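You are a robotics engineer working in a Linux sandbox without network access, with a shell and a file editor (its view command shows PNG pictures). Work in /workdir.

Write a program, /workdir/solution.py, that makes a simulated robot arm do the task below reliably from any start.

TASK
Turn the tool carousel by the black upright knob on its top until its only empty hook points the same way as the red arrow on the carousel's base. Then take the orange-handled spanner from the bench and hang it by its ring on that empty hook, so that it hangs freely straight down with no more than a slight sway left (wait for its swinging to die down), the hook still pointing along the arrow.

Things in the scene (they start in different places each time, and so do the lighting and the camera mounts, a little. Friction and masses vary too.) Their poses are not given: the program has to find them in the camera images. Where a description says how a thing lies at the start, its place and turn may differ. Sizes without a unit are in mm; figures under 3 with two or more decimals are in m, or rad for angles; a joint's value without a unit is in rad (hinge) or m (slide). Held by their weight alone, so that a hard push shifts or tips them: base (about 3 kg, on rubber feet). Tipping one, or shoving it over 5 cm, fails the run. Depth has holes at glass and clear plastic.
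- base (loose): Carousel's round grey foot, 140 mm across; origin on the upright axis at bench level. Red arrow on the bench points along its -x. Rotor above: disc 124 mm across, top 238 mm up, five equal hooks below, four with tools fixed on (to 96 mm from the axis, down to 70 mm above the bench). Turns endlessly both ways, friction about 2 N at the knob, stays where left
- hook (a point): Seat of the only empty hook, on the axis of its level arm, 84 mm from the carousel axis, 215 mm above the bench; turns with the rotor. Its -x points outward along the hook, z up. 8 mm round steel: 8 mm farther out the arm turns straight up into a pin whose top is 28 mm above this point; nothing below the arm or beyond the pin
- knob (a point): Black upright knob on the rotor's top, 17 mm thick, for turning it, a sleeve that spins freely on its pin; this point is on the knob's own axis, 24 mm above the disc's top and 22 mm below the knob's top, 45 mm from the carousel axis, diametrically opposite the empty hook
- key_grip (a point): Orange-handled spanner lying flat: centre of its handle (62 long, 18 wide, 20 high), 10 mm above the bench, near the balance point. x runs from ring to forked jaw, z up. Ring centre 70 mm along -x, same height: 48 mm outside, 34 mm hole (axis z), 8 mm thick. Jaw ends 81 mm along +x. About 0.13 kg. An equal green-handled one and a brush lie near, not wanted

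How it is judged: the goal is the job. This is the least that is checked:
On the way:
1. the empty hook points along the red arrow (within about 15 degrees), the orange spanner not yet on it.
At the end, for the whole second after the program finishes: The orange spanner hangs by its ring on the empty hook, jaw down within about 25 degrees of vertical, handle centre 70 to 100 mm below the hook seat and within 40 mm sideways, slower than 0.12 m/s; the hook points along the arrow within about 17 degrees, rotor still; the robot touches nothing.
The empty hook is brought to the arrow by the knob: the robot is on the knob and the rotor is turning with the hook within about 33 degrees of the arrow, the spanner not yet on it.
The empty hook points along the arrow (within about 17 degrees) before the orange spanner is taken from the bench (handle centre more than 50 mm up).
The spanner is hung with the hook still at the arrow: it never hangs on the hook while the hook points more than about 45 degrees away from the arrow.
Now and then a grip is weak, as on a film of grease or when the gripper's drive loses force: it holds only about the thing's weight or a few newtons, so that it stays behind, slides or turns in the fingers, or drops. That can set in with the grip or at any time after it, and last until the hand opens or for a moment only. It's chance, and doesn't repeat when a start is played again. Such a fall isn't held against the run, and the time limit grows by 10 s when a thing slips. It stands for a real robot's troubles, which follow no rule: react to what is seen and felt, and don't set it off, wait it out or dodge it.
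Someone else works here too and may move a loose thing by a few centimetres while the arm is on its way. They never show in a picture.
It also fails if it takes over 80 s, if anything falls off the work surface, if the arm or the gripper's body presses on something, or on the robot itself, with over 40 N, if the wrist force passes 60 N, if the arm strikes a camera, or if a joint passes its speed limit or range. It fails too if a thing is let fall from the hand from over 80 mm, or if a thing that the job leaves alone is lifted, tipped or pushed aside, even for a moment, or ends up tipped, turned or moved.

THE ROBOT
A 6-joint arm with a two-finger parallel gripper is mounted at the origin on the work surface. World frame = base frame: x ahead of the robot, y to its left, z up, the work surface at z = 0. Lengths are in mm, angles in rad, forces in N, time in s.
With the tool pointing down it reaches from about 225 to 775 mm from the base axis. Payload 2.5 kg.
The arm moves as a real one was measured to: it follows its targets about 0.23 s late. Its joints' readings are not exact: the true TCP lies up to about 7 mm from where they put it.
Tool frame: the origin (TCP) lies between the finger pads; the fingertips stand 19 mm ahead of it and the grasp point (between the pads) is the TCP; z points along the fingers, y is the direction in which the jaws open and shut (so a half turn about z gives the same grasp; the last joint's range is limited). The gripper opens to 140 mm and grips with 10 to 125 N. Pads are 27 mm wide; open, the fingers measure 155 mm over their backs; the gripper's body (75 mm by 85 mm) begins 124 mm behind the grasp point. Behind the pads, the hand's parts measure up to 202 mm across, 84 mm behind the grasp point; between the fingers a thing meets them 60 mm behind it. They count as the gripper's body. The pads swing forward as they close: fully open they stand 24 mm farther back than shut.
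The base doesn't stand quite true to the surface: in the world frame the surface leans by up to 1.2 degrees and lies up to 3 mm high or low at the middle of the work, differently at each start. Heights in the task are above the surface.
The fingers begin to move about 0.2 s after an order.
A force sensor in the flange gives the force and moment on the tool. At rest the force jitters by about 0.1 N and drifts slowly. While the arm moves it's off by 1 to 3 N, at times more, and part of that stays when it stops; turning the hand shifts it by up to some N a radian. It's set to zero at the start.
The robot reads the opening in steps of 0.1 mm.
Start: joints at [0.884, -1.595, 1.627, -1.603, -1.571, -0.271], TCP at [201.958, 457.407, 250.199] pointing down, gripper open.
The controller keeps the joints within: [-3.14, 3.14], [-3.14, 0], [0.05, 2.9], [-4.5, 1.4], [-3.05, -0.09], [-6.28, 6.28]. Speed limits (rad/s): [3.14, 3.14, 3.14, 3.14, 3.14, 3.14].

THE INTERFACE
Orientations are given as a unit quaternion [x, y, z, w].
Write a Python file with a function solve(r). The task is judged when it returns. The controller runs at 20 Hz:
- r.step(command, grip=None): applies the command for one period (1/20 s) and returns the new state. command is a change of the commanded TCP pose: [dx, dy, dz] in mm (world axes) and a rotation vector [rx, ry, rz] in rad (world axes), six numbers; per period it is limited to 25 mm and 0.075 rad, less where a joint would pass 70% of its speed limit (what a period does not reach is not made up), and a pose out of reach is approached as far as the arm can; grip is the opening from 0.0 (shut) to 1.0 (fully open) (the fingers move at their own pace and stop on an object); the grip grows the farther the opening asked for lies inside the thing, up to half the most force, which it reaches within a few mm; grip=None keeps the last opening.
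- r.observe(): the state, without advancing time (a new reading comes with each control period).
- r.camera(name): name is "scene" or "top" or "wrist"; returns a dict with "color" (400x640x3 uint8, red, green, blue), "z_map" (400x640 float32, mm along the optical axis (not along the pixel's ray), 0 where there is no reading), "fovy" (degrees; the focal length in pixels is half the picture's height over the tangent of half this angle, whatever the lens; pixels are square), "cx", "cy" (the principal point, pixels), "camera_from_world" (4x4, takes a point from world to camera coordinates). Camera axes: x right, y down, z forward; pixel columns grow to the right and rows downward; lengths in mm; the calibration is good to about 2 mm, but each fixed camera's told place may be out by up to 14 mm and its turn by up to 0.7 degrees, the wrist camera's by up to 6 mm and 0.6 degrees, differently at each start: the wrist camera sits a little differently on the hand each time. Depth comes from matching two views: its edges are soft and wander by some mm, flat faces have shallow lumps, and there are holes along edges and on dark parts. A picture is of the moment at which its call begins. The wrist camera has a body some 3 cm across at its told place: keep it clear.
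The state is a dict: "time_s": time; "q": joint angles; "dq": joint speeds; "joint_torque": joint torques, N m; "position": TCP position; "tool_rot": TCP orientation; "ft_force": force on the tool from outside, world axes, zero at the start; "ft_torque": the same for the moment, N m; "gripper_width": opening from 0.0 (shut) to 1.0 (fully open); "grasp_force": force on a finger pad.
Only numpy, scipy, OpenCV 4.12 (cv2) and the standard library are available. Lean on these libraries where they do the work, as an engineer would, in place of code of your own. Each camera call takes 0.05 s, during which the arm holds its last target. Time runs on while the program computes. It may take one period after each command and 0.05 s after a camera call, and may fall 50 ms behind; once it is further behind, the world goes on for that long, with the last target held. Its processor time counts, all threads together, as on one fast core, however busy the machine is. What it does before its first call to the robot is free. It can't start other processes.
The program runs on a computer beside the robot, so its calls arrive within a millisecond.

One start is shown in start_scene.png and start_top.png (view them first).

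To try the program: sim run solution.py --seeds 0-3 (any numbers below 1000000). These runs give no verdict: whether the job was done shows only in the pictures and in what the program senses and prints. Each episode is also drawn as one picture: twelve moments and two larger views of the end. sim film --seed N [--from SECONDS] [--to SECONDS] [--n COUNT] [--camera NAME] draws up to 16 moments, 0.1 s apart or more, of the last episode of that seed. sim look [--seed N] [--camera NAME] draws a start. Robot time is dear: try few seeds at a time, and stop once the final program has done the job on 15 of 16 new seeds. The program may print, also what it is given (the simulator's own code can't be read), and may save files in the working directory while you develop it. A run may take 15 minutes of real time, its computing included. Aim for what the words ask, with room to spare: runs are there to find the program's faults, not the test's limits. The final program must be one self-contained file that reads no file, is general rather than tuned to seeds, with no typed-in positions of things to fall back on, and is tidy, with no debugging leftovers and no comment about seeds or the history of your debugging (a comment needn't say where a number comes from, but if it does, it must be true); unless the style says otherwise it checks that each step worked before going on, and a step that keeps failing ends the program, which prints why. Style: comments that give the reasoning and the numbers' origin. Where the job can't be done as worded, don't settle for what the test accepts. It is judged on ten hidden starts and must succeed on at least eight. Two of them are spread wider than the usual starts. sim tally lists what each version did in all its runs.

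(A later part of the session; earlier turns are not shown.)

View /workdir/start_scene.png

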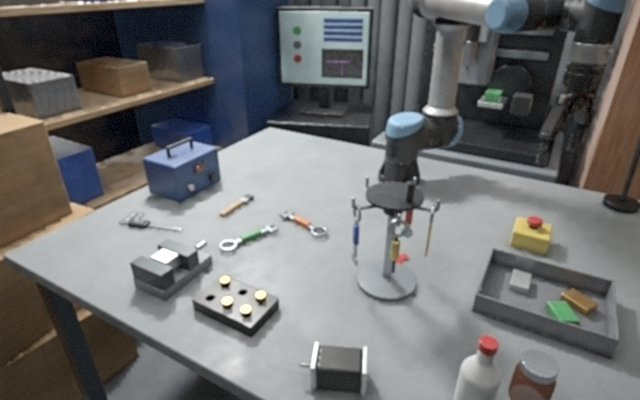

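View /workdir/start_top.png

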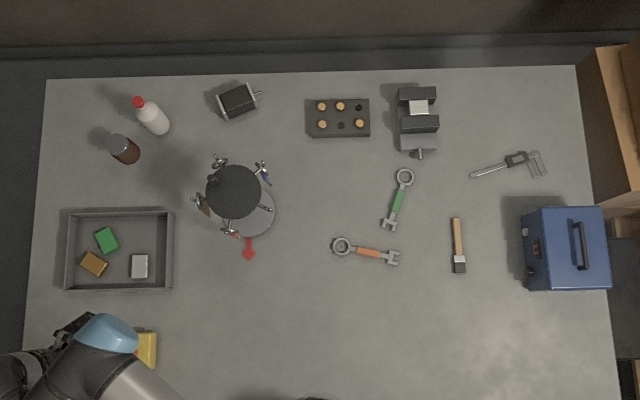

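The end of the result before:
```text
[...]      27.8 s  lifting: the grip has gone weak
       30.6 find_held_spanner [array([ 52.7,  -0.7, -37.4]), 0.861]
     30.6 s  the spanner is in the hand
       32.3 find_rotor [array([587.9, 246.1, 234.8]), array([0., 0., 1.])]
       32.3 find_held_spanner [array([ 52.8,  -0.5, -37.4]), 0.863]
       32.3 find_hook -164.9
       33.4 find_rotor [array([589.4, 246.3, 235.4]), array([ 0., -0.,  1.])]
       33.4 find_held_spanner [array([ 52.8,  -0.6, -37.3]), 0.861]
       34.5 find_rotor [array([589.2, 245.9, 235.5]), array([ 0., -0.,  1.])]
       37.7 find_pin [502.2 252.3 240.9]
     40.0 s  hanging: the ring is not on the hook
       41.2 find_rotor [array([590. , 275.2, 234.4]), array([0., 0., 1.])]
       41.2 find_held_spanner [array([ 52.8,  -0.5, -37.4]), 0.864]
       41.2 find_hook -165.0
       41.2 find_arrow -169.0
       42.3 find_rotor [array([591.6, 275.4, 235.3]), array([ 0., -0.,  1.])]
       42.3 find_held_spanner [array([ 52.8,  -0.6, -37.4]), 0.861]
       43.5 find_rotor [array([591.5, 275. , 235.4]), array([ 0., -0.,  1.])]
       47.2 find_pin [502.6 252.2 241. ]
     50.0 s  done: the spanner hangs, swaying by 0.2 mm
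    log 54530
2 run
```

```bash
cd /workdir; cat > mont.py <<'E'
import sys,glob,os,cv2,numpy as np
ims=[]
for s in range(int(sys.argv[1]),int(sys.argv[2])+1):
    im=cv2.imread(max(glob.glob('pics/film_*_%d.png'%s),key=os.path.getmtime))[675:]
    ims.append(cv2.putText(np.hstack([im[:330,150:470],im[60:390,700:1200]]),str(s),(5,45),0,.9,(0,255,255),2))
cv2.imwrite('d/f.png',np.vstack([np.hstack(ims[i:i+2]) for i in range(0,len(ims),2)]))
E
sim run solution.py --seeds 200-207 | grep -v "drawn\|printed"; python3 mont.py 200 207
```

View /workdir/d/f.png

```text
seed 200: ran (31.72 s, 1.37 s of it while the program computed)
  peaks (forces smoothed over 0.04 s; joint_speed as a share of its limit): {'wrist_N': 4.37, 'joint_speed': 0.61}
      3.2 s  the hook is 162.3 degrees from the arrow
     11.2 s  the hook is 1.3 degrees from the arrow
     18.6 s  the spanner is in the hand
     30.4 s  done: the spanner hangs, swaying by 0.6 mm
seed 201: ran (30.4 s, 1.0 s of it while the program computed)
  peaks (forces smoothed over 0.04 s; joint_speed as a share of its limit): {'wrist_N': 3.72, 'joint_speed': 0.45}
      2.7 s  the hook is 133.2 degrees from the arrow
     10.5 s  the hook is 1.1 degrees from the arrow
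     18.4 s  the spanner is in the hand
     29.1 s  done: the spanner hangs, swaying by 1.0 mm
seed 202: ran (29.19 s, 1.09 s of it while the program computed)
  peaks (forces smoothed over 0.04 s; joint_speed as a share of its limit): {'wrist_N': 4.97, 'joint_speed': 0.6}
      2.7 s  the hook is 129.6 degrees from the arrow
     10.6 s  the hook is 1.1 degrees from the arrow
     18.0 s  the spanner is in the hand
     27.8 s  done: the spanner hangs, swaying by 0.5 mm
seed 203: ran (33.4 s, 1.2 s of it while the program computed)
  peaks (forces smoothed over 0.04 s; joint_speed as a share of its limit): {'wrist_N': 3.7, 'joint_speed': 0.61}
      3.0 s  the hook is 133.7 degrees from the arrow
     11.0 s  the hook is 0.8 degrees from the arrow
     20.8 s  the spanner is in the hand
     32.0 s  done: the spanner hangs, swaying by 0.1 mm
seed 204: ran (32.24 s, 0.14 s of it while the program computed)
  peaks (forces smoothed over 0.04 s; joint_speed as a share of its limit): {'wrist_N': 3.84, 'joint_speed': 0.59}
      2.0 s  the hook is 54.3 degrees from the arrow
      9.8 s  the hook is 0.2 degrees from the arrow
     19.3 s  the spanner is in the hand
     30.9 s  done: the spanner hangs, swaying by 0.6 mm
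seed 205: ran (40.7 s, 0.2 s of it while the program computed)
  peaks (forces smoothed over 0.04 s; joint_speed as a share of its limit): {'wrist_N': 4.49, 'joint_speed': 0.56}
      2.1 s  the hook is 160.3 degrees from the arrow
     10.2 s  the hook is 0.7 degrees from the arrow
     19.1 s  moving the spanner to where it can be gripped for hanging
     28.6 s  the spanner is in the hand
     39.4 s  done: the spanner hangs, swaying by 0.3 mm
seed 206: ran (29.93 s, 0.08 s of it while the program computed)
  peaks (forces smoothed over 0.04 s; joint_speed as a share of its limit): {'wrist_N': 4.78, 'joint_speed': 0.46}
      2.0 s  the hook is 80.6 degrees from the arrow
      9.7 s  the hook is 0.4 degrees from the arrow
     17.9 s  the spanner is in the hand
     28.6 s  done: the spanner hangs, swaying by 0.3 mm
seed 207: ran (46.43 s, 0.28 s of it while the program computed)
  peaks (forces smoothed over 0.04 s; joint_speed as a share of its limit): {'wrist_N': 5.59, 'joint_speed': 0.59}; upsets: ['base was moved 16 mm at 5.2 s']
      2.0 s  the hook is 100.8 degrees from the arrow
      6.9 s  turning: the carousel has been moved
      6.9 s  the hook is 106.0 degrees from the arrow
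     16.7 s  the hook is 0.0 degrees from the arrow
     23.6 s  the spanner is in the hand
     25.3 s  setback: the grip has gone weak
     35.2 s  the spanner is in the hand
     45.1 s  done: the spanner hangs, swaying by 0.3 mm
8 run
```

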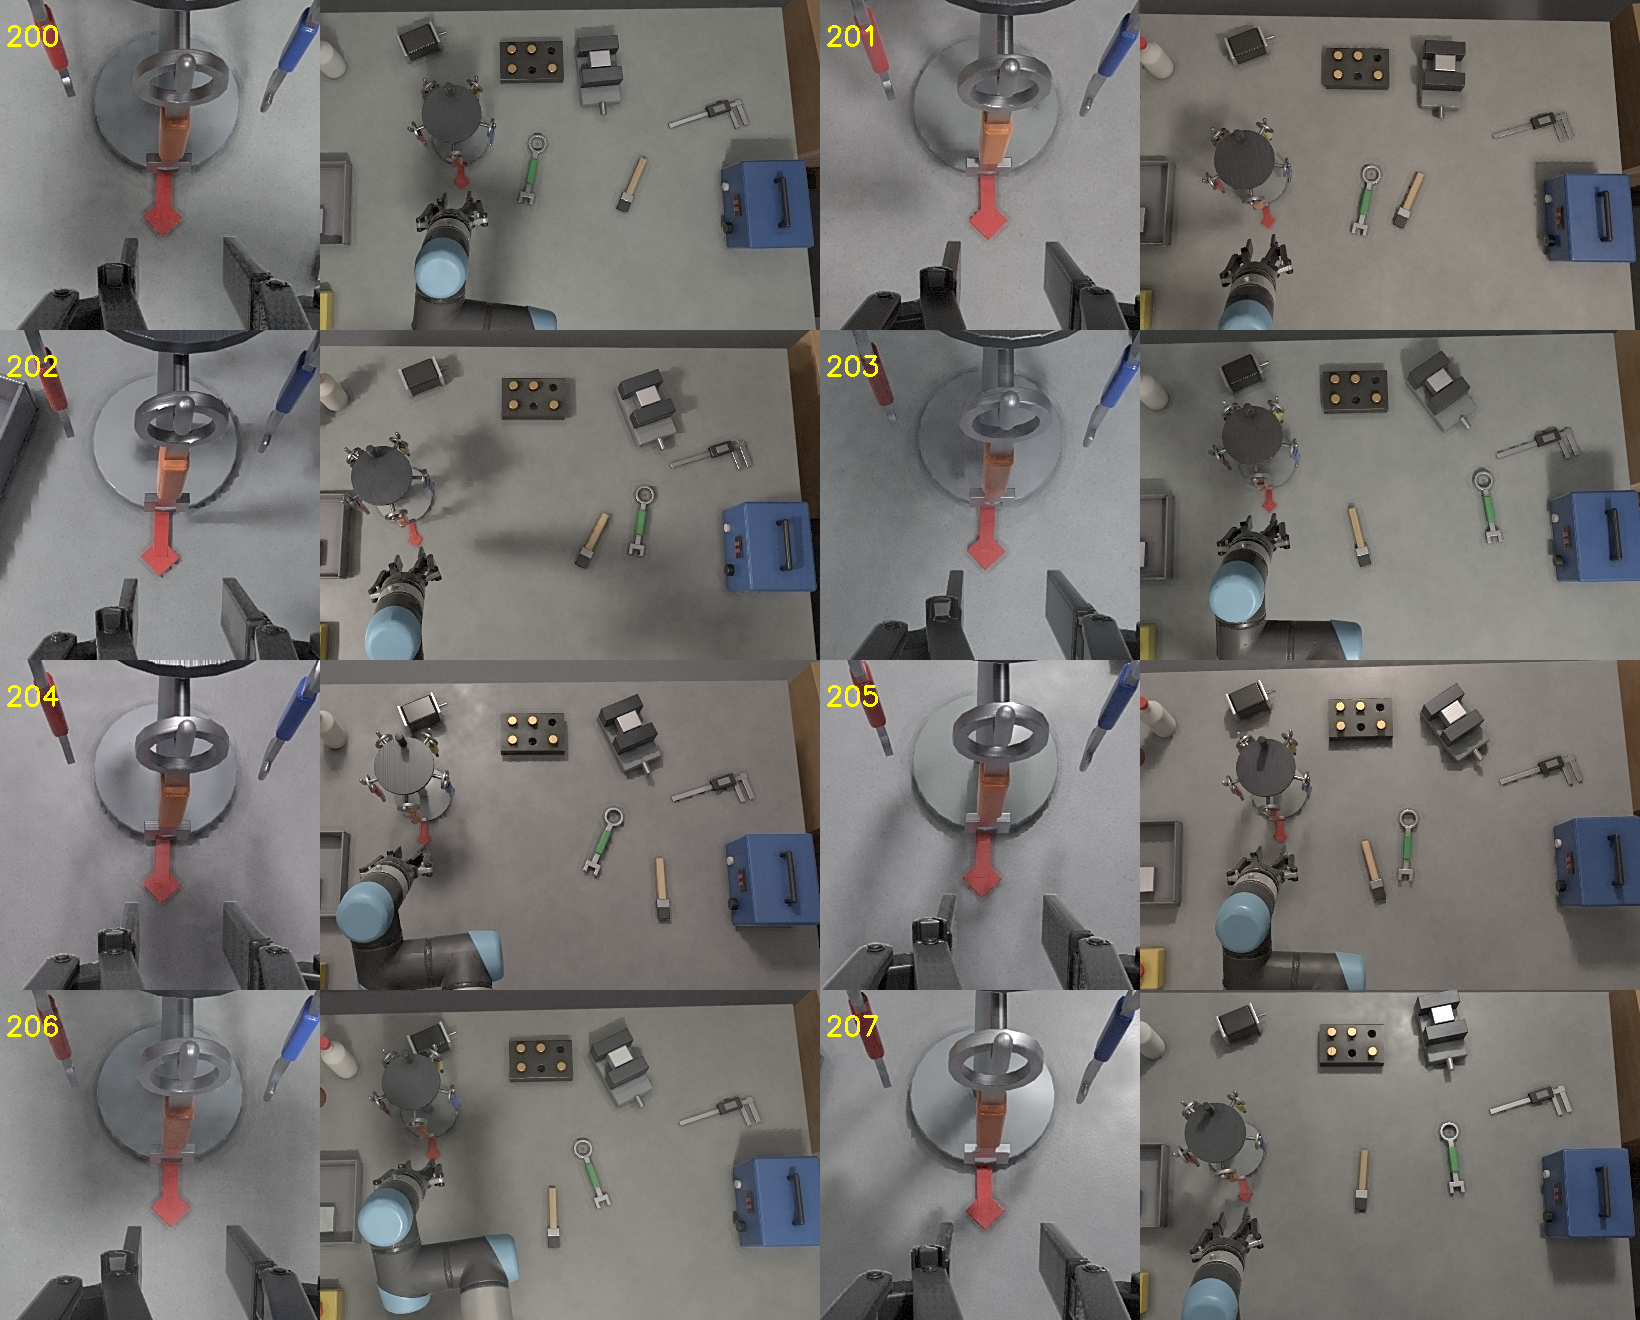

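```bash
cd /workdir; sim run solution.py --seeds 208-215 | grep -v "drawn\|printed"; python3 mont.py 208 215; sim tally | tail -12
```

View /workdir/d/f.png

```bash
cd /workdir; sed -n '1,85p' solution.py; grep -n "^ *#" solution.py | sed -n '18,200p'; python3 - <<'E'
import re
s=open('/workdir/solution.py').read()
for n in set(re.findall(r'\b[A-Z][A-Z_]{2,}\b',s))|set(re.findall(r'def (\w+)',s)):
    if len(re.findall(r'\b%s\b'%n,s))<2:print('once',n)
E
```

```text
seed 208: ran (30.34 s, 1.09 s of it while the program computed)
  peaks (forces smoothed over 0.04 s; joint_speed as a share of its limit): {'wrist_N': 3.7, 'joint_speed': 0.47}
      2.8 s  the hook is 71.2 degrees from the arrow
     10.5 s  the hook is 0.7 degrees from the arrow
     18.4 s  the spanner is in the hand
     29.0 s  done: the spanner hangs, swaying by 0.5 mm
seed 209: ran (47.18 s, 0.88 s of it while the program computed)
  peaks (forces smoothed over 0.04 s; joint_speed as a share of its limit): {'wrist_N': 6.64, 'joint_speed': 0.6}
      2.8 s  the hook is 88.0 degrees from the arrow
     10.8 s  the hook is 0.8 degrees from the arrow
     19.3 s  lifting: the grip has gone weak
     22.0 s  moving the spanner to where it can be gripped for hanging
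     32.3 s  lifting: the grip has gone weak
     35.0 s  the spanner is in the hand
     45.8 s  done: the spanner hangs, swaying by 0.2 mm
seed 210: ran (32.81 s, 0.86 s of it while the program computed)
  peaks (forces smoothed over 0.04 s; joint_speed as a share of its limit): {'wrist_N': 4.75, 'joint_speed': 0.6}
      2.8 s  the hook is 56.8 degrees from the arrow
     10.4 s  the hook is 0.6 degrees from the arrow
     19.9 s  the spanner is in the hand
     31.5 s  done: the spanner hangs, swaying by 0.3 mm
seed 211: ran (41.4 s, 0.8 s of it while the program computed)
  peaks (forces smoothed over 0.04 s; joint_speed as a share of its limit): {'wrist_N': 4.8, 'joint_speed': 0.57}
      2.8 s  the hook is 136.3 degrees from the arrow
     10.6 s  the hook is 0.7 degrees from the arrow
     19.7 s  moving the spanner to where it can be gripped for hanging
     29.4 s  the spanner is in the hand
     40.0 s  done: the spanner hangs, swaying by 0.8 mm
seed 212: ran (43.28 s, 0.07 s of it while the program computed)
  peaks (forces smoothed over 0.04 s; joint_speed as a share of its limit): {'wrist_N': 26.61, 'joint_speed': 0.6}
      2.0 s  the hook is 97.8 degrees from the arrow
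      9.5 s  the hook is 1.7 degrees from the arrow
     17.7 s  lifting: the grip has gone weak
     21.6 s  moving the spanner to where it can be gripped for hanging
     31.4 s  the spanner is in the hand
     41.9 s  done: the spanner hangs, swaying by 0.8 mm
seed 213: ran (29.23 s, 0.33 s of it while the program computed)
  peaks (forces smoothed over 0.04 s; joint_speed as a share of its limit): {'wrist_N': 4.78, 'joint_speed': 0.47}
      1.9 s  the hook is 154.7 degrees from the arrow
     10.1 s  the hook is 0.2 degrees from the arrow
     17.4 s  the spanner is in the hand
     27.9 s  done: the spanner hangs, swaying by 1.1 mm
seed 214: ran (28.45 s, 0.1 s of it while the program computed)
  peaks (forces smoothed over 0.04 s; joint_speed as a share of its limit): {'wrist_N': 6.58, 'joint_speed': 0.6}
      1.9 s  the hook is 172.7 degrees from the arrow
     10.1 s  the hook is 0.4 degrees from the arrow
     17.2 s  the spanner is in the hand
     27.1 s  done: the spanner hangs, swaying by 0.8 mm
seed 215: ran (44.59 s, 0.54 s of it while the program computed)
  peaks (forces smoothed over 0.04 s; joint_speed as a share of its limit): {'wrist_N': 7.67, 'joint_speed': 0.58}; upsets: ['base was moved 25 mm at 33.3 s']
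      2.6 s  the hook is 174.0 degrees from the arrow
     10.9 s  the hook is 0.2 degrees from the arrow
     20.1 s  moving the spanner to where it can be gripped for hanging
     30.0 s  the spanner is in the hand
     34.6 s  hanging: the ring did not go over the pin
     43.2 s  done: the spanner hangs, swaying by 0.2 mm
8 run
version 7, dbg.py: 4 runs, on seeds 7-10; peak wrist force 8 N, highest fall 0 mm, largest shift of a thing to be left alone 0 mm
version 8, inj_11.py: 1 runs, on seeds 11; peak wrist force 13 N, highest fall 132 mm, largest shift of a thing to be left alone 0 mm
version 9, inj_12.py: 1 runs, on seeds 12; peak wrist force 5 N, highest fall 41 mm, largest shift of a thing to be left alone 0 mm
version 10, inj_13.py: 1 runs, on seeds 13; peak wrist force 4 N, highest fall 10 mm, largest shift of a thing to be left alone 0 mm
version 11, inj_14.py: 1 runs, on seeds 14; peak wrist force 6 N, highest fall 0 mm, largest shift of a thing to be left alone 0 mm
version 12, inj_11.py: 1 runs, on seeds 11; peak wrist force 22 N, highest fall 135 mm, largest shift of a thing to be left alone 0 mm
version 13, dbg.py: 3 runs, on seeds 15-17; peak wrist force 7 N, highest fall 0 mm, largest shift of a thing to be left alone 0 mm
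version 14, t.py: 1 runs, on seeds 17; peak wrist force 11 N, highest fall 0 mm, largest shift of a thing to be left alone 0 mm
version 15, solution.py: 8 runs, on seeds 100-107; peak wrist force 10 N, highest fall 27 mm, largest shift of a thing to be left alone 0 mm
version 16, dbg.py: 3 runs, on seeds 102-103,105; peak wrist force 10 N, highest fall 1 mm, largest shift of a thing to be left alone 0 mm
version 17, dbg.py: 2 runs, on seeds 103,105; peak wrist force 8 N, highest fall 0 mm, largest shift of a thing to be left alone 0 mm
version 18, solution.py as it stands: 16 runs, on seeds 200-215; peak wrist force 27 N, highest fall 0 mm, largest shift of a thing to be left alone 0 mm
```

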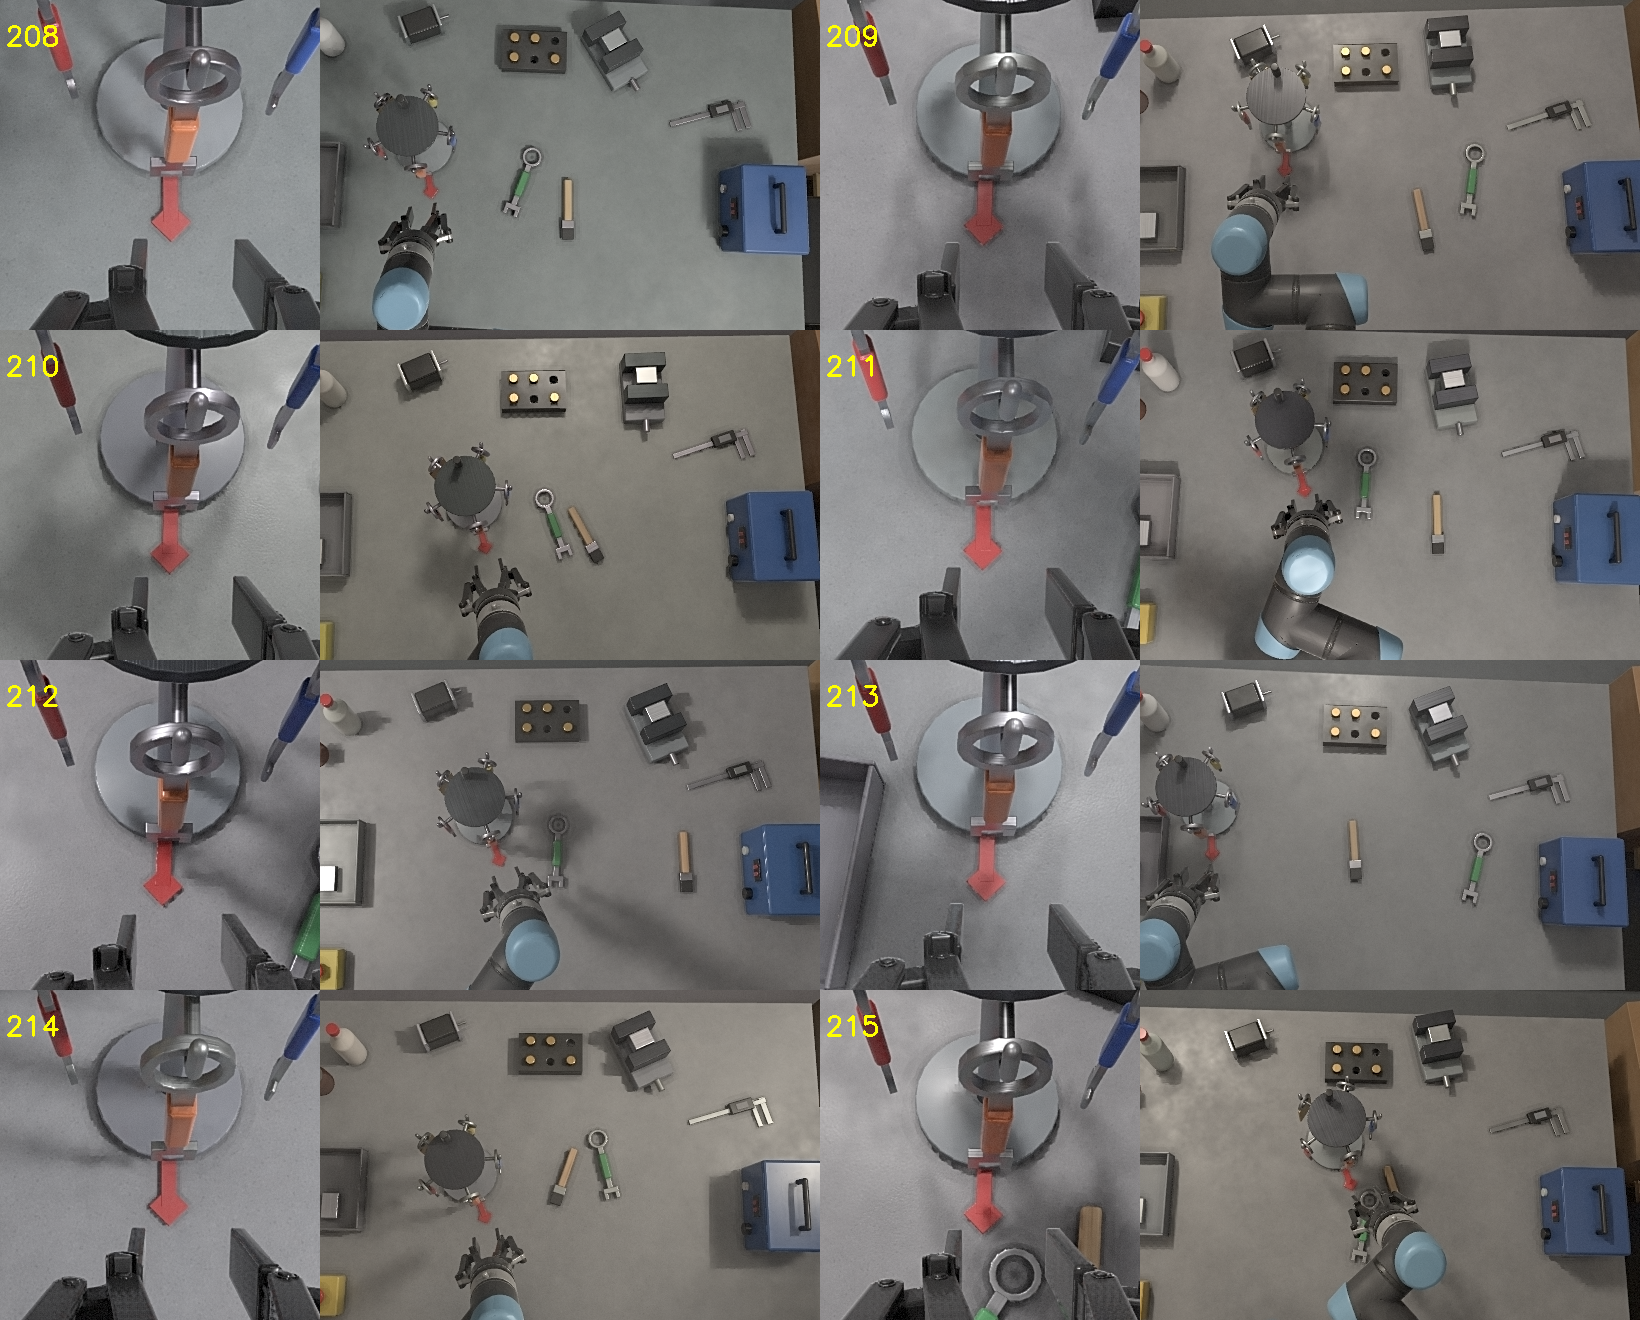

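```text
"""Turn the tool carousel by its knob until the empty hook is at the arrow, then hang the
orange spanner on that hook.

The top camera only says roughly where things are. Whatever is touched is measured with the
wrist camera just beforehand, after that camera has been calibrated on the finger pads.

The hook faces the robot, and a level hand that close to the base would fold the arm into
itself. So the spanner is gripped with the hand leaning far over its ring: it can then be held
upright on the hook with the hand still pointing steeply down, and is let go almost without a
swing. If it lies where that grip is impossible, it is first moved to a free place.

Units are mm, rad, N and s. A hand pose is [x, y, z, yaw, lean]: yaw is the heading of the
tool's x axis (the camera's side) and lean swings the fingers from straight down towards that
heading. The jaw axis is always level.
"""
from collections import namedtuple

import cv2
import numpy as np
from scipy import ndimage
from scipy.optimize import least_squares
from scipy.spatial.transform import Rotation

DEG = np.pi / 180
PERIOD = 0.05
TIME_LIMIT = 80.0
UP = np.array([0.0, 0.0, 1.0])

# Carousel, from the task's description.
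DISC_RADIUS, DISC_TOP = 62.0, 238.0
KNOB_RADIUS, KNOB_HEIGHT, KNOB_THICKNESS = 45.0, 46.0, 17.0
SEAT_RADIUS, PIN_RADIUS, ARM_HEIGHT, PIN_TOP = 84.0, 92.0, 215.0, 243.0
ROTOR_RADIUS, TOOLS_BOTTOM, FOOT_RADIUS = 96.0, 70.0, 70.0
# Spanner, from the description.
HANDLE_LENGTH, HANDLE_WIDTH, HANDLE_HEIGHT = 62.0, 18.0, 20.0
RING_OFFSET, HOLE_RADIUS, RING_MID_RADIUS = 70.0, 17.0, 20.5
# Hand, from the description; the camera's place in the tool frame is as the robot tells it.
FULL_OPENING, TIP_AHEAD, OPEN_TIP_AHEAD, PAD_HALF_WIDTH = 140.0, 19.0, -5.0, 13.5
CAMERA_ON_TOOL = np.array([68.0, -17.5, -204.0])
# Link lengths of a UR5e with this hand; they reproduce the start pose to 0.2 mm.
SHOULDER, UPPER_ARM, FOREARM, SIDESTEP, WRIST, HAND = 163.0, 425.0, 392.0, 134.0, 100.0, 325.0

# With the elbow bent no further than this, a capsule model of the arm keeps its wrist about
# 50 mm from its shoulder in the hanging posture.
ELBOW_MAX = 2.70
# Lean of the hand over the ring at the grip; it is also the hand's pitch below level when the
# spanner is upright, and 50 degrees keeps within ELBOW_MAX for a carousel 510 mm out.
GRIP_LEAN = 50 * DEG
# Slant from upright at which the ring goes over the pin. Upright, the 34 mm hole would clear
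# the 32 mm tall hook by 1 mm; slanted like this it has 6 mm or more all round.
THREAD_SLANT = 50 * DEG
THREAD_RADIUS = 78.5    # the ring's top goes down between disc (62) and pin (88 to 96)
OPENING = 44.0          # 13 mm to spare on each side of the handle or the knob
FIRM_GRIP = 25.0        # a sound grip on the handle reads 62 N
HIGH = 335.0            # TCP height at which the fingertips pass 30 mm over the knob
# A fingertip on the bench met about 40 N/mm, and the arm stops late. Wherever the hand could
# land on something rigid it goes no faster than this, to stay well under 60 N.
CREEP = 9.0
# With the hand 17 mm above its gripping pose, the fingertips are level with the handle's top.
# Creeping starts 4 mm before that, in case the handle is under them and not between them.
OVER_HANDLE = 21.0

# Centre of the disc's top and the direction of the axis.
Rotor = namedtuple("Rotor", "centre up")
# Centre of the handle, bearing of the ring from there, and whether the ring was really seen.
Spanner = namedtuple("Spanner", "centre heading ring_seen", defaults=[True])
# Hand's lean over its camera side; camera on the jaw's side if flip; yaw off the handle's line.
Grip = namedtuple("Grip", "lean flip skew")
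HANGING_GRIP = Grip(GRIP_LEAN, False, 0.0)
# The held spanner: its ring's centre in the tool frame, and the hand's lean over the ring.
Hold = namedtuple("Hold", "ring lean")


class Failure(Exception):
    """A step kept failing, so the program ends."""


class Setback(Exception):
    """A step failed in a way that another try can mend."""


class Slip(Setback):
    """The spanner has moved in the fingers or left them, so it must be gripped anew."""


70:# The held spanner: its ring's centre in the tool frame, and the hand's lean over the ring.
86:# ---------------------------------------------------------------- geometry
150:    # The controller's ranges less a margin, and away from the stretched-out singularities.
186:# ---------------------------------------------------------------- vision
203:        # Depth is smeared across edges; "solid" leaves out the points that float there.
223:        # The bench is grey, which takes the light's tint out of the hues.
227:        # Seen in recorded pictures, in OpenCV's 2 degree units of hue: arrow 2, handle 6 to 10,
228:        # brush 14 to 18, brass 18. In glare the handle's saturation fell to 70.
261:        # The inner face is the lower half of what is seen of a finger; the rest is its side.
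265:    # The percentile and the dropped edge pixels end the pads early: by 5.8 mm, as found by
266:    # touching the bench with the fingertips.
292:    # Closing fills depth holes; opening removes the pins and rings at the same height.
296:    # The outline is true rim only where something lower, and nothing higher, lies beside it.
306:        # The soft depth edge makes the flat top end about 1.2 mm early in recorded pictures.
309:    # A short arc has a false fit on its outer side, so start from more than one place.
359:        # Only the near side of the 8 mm pin shows; its axis is some 3 mm behind that.
389:    # 1 where there is metal at the ring's level, 0 where it is 8 mm lower or hidden.
406:        # Specks of the brush's wood pass for orange, but a patch of it as a whole does not.
412:        # Wide bounds: an end may be hidden, or drawn out by a grazing view.
471:    # Seen from above, the middle of what shows of a hanging handle is about 66 mm down.
475:# ---------------------------------------------------------------- obstacles
501:            # Ring, handle and jaw, each with some 8 mm to spare for soft edges.
535:# ---------------------------------------------------------------- motion
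582:        # The controller drops part of a step beyond 500 mm/s, 1.5 rad/s, or 2.2 rad/s at a joint.
586:        # A moving average over 0.25 s gives gentle starts, corners and stops.
595:            # Turning the hand shifted the force reading by up to 11 N per radian in trials.
622:        # Start afresh from the reading, in case the controller has clipped a step.
637:# ---------------------------------------------------------------- the job
650:        # Bearings from the carousel's axis. The first look is from the robot's side.
678:                # The second route does its turning first, the third last.
683:        # 30 mm covers the corners that the lagging arm cuts; the ends may be tighter.
702:    # ------------------------------------------------------------ carousel
719:        # From 100 mm outside the axis the arrow shows past the disc. Further tries go round.
750:        # TCP heights: fingertips level with the knob's top, and 14 mm over the disc.
777:        # Asking for 0.4 mm under the knob's thickness gave 5 N on the pads.
790:                # The arrow goes with the base, which has been moved since it was measured.
808:    # ------------------------------------------------------------ picking up
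820:            # With a 12 degree lean the camera looks straight down, from 24 mm ahead of the TCP.
821:            # It stands off from the carousel, and is already turned as the grip will need.
837:        # Lost: ask the fixed cameras, if need be with the arm out of their way.
852:        # The part of a leaning pad that overlaps the handle is centred some 4 mm behind the TCP.
875:            # A flipped hand has to make a half turn before it can take the hanging grip.
913:        # The spanner may just have been moved: creep until past the top of its ring and jaw too.
929:                # It is still between the fingers, just over its place: set it back, grip anew.
941:        # On the 18 mm handle the opening reads about 14.7 mm, as the pads give.
972:        # Prefer a short carry, and little turning both now and on the way to the hook.
981:            # The hanging grip must stay possible if the spanner lands 15 degrees askew.
991:        # After a slip one end may hang low. An eased grip (about 20 N) lets the bench level it.
996:        # Stopping early on contact is just as good: the spanner is then on the bench.
1003:    # ------------------------------------------------------------ hanging
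1015:        # Look from 60 mm to the side, so that the ring does not hide the hook.
1025:        # A last look with the ring's top 29 mm over the pin. From here the hook is nearer than
1026:        # the bench, so even a weak grip goes on for as long as the spanner stays in it.
1046:        # The picture from above showed more of the rim than this last one.
1087:            # The arm has 13 mm to either side in the hole, and 10.5 mm inwards the pin is level
1088:            # with the ring. Short of that the ring is on the hook and can follow it.
1091:        # Draw the ring off, first sideways away from the hook, then outwards.
1098:        # The pin could not be seen, but it held the ring back, so the ring is on it.
1144:            # 1 s is more than a whole swing of a pendulum this short.
1166:    # ------------------------------------------------------------ sequence
once MORPH_ELLIPSE
once TM_CCORR
once MORPH_OPEN
once solve
once CC_STAT_AREA
```

```bash
cd /workdir; python3 - <<'E'
import ast
s=o=open('solution.py').read()
for a,b in(("# The inner face is the lower half of what is seen of a finger; the rest is its side.","# The edge nearest the camera gives x; the inner face beyond that edge gives y and z."),
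("and 50 degrees keeps within ELBOW_MAX for a carousel 510 mm out.","and 50 degrees just reaches ELBOW_MAX for a carousel 510 mm out.")):
    assert s.count(a)==1;s=s.replace(a,b)
assert ast.dump(ast.parse(s))==ast.dump(ast.parse(o));open('solution.py','w').write(s);print('same code')
E
sim run solution.py --seeds 216 | grep -v drawn; python3 -c "
import glob,cv2;cv2.imwrite('/tmp/e.png',cv2.imread(glob.glob('pics/film_*_216.png')[0])[675:])"
mkdir -p /tmp/scratch; for f in *.py *.sh d __pycache__; do [ $f != solution.py ] && mv $f /tmp/scratch/; done; ls
```

View /tmp/e.png

```text
same code
seed 216: ran (35.45 s)
  peaks (forces smoothed over 0.04 s; joint_speed as a share of its limit): {'wrist_N': 5.98, 'joint_speed': 0.48}; upsets: ['base was moved 17 mm at 5.0 s']
  printed:
      1.9 s  the hook is 137.3 degrees from the arrow
      6.5 s  turning: the carousel has been moved
      6.5 s  the hook is 136.5 degrees from the arrow
     16.7 s  the hook is 0.3 degrees from the arrow
     23.7 s  the spanner is in the hand
     34.1 s  done: the spanner hangs, swaying by 0.2 mm
1 run
pics
solution.py
start_scene.png
start_top.png
mv: cannot stat '__pycache__': No such file or directory
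```

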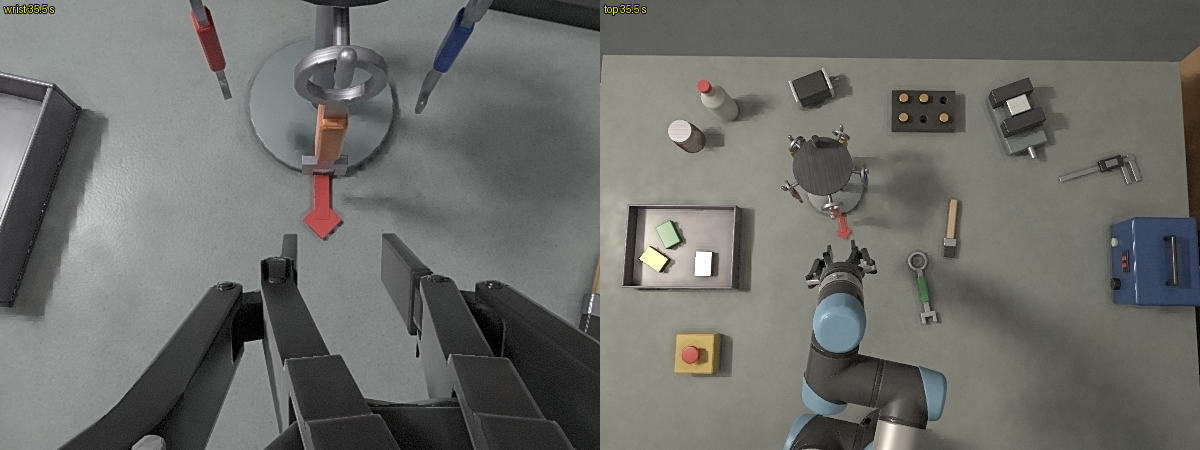

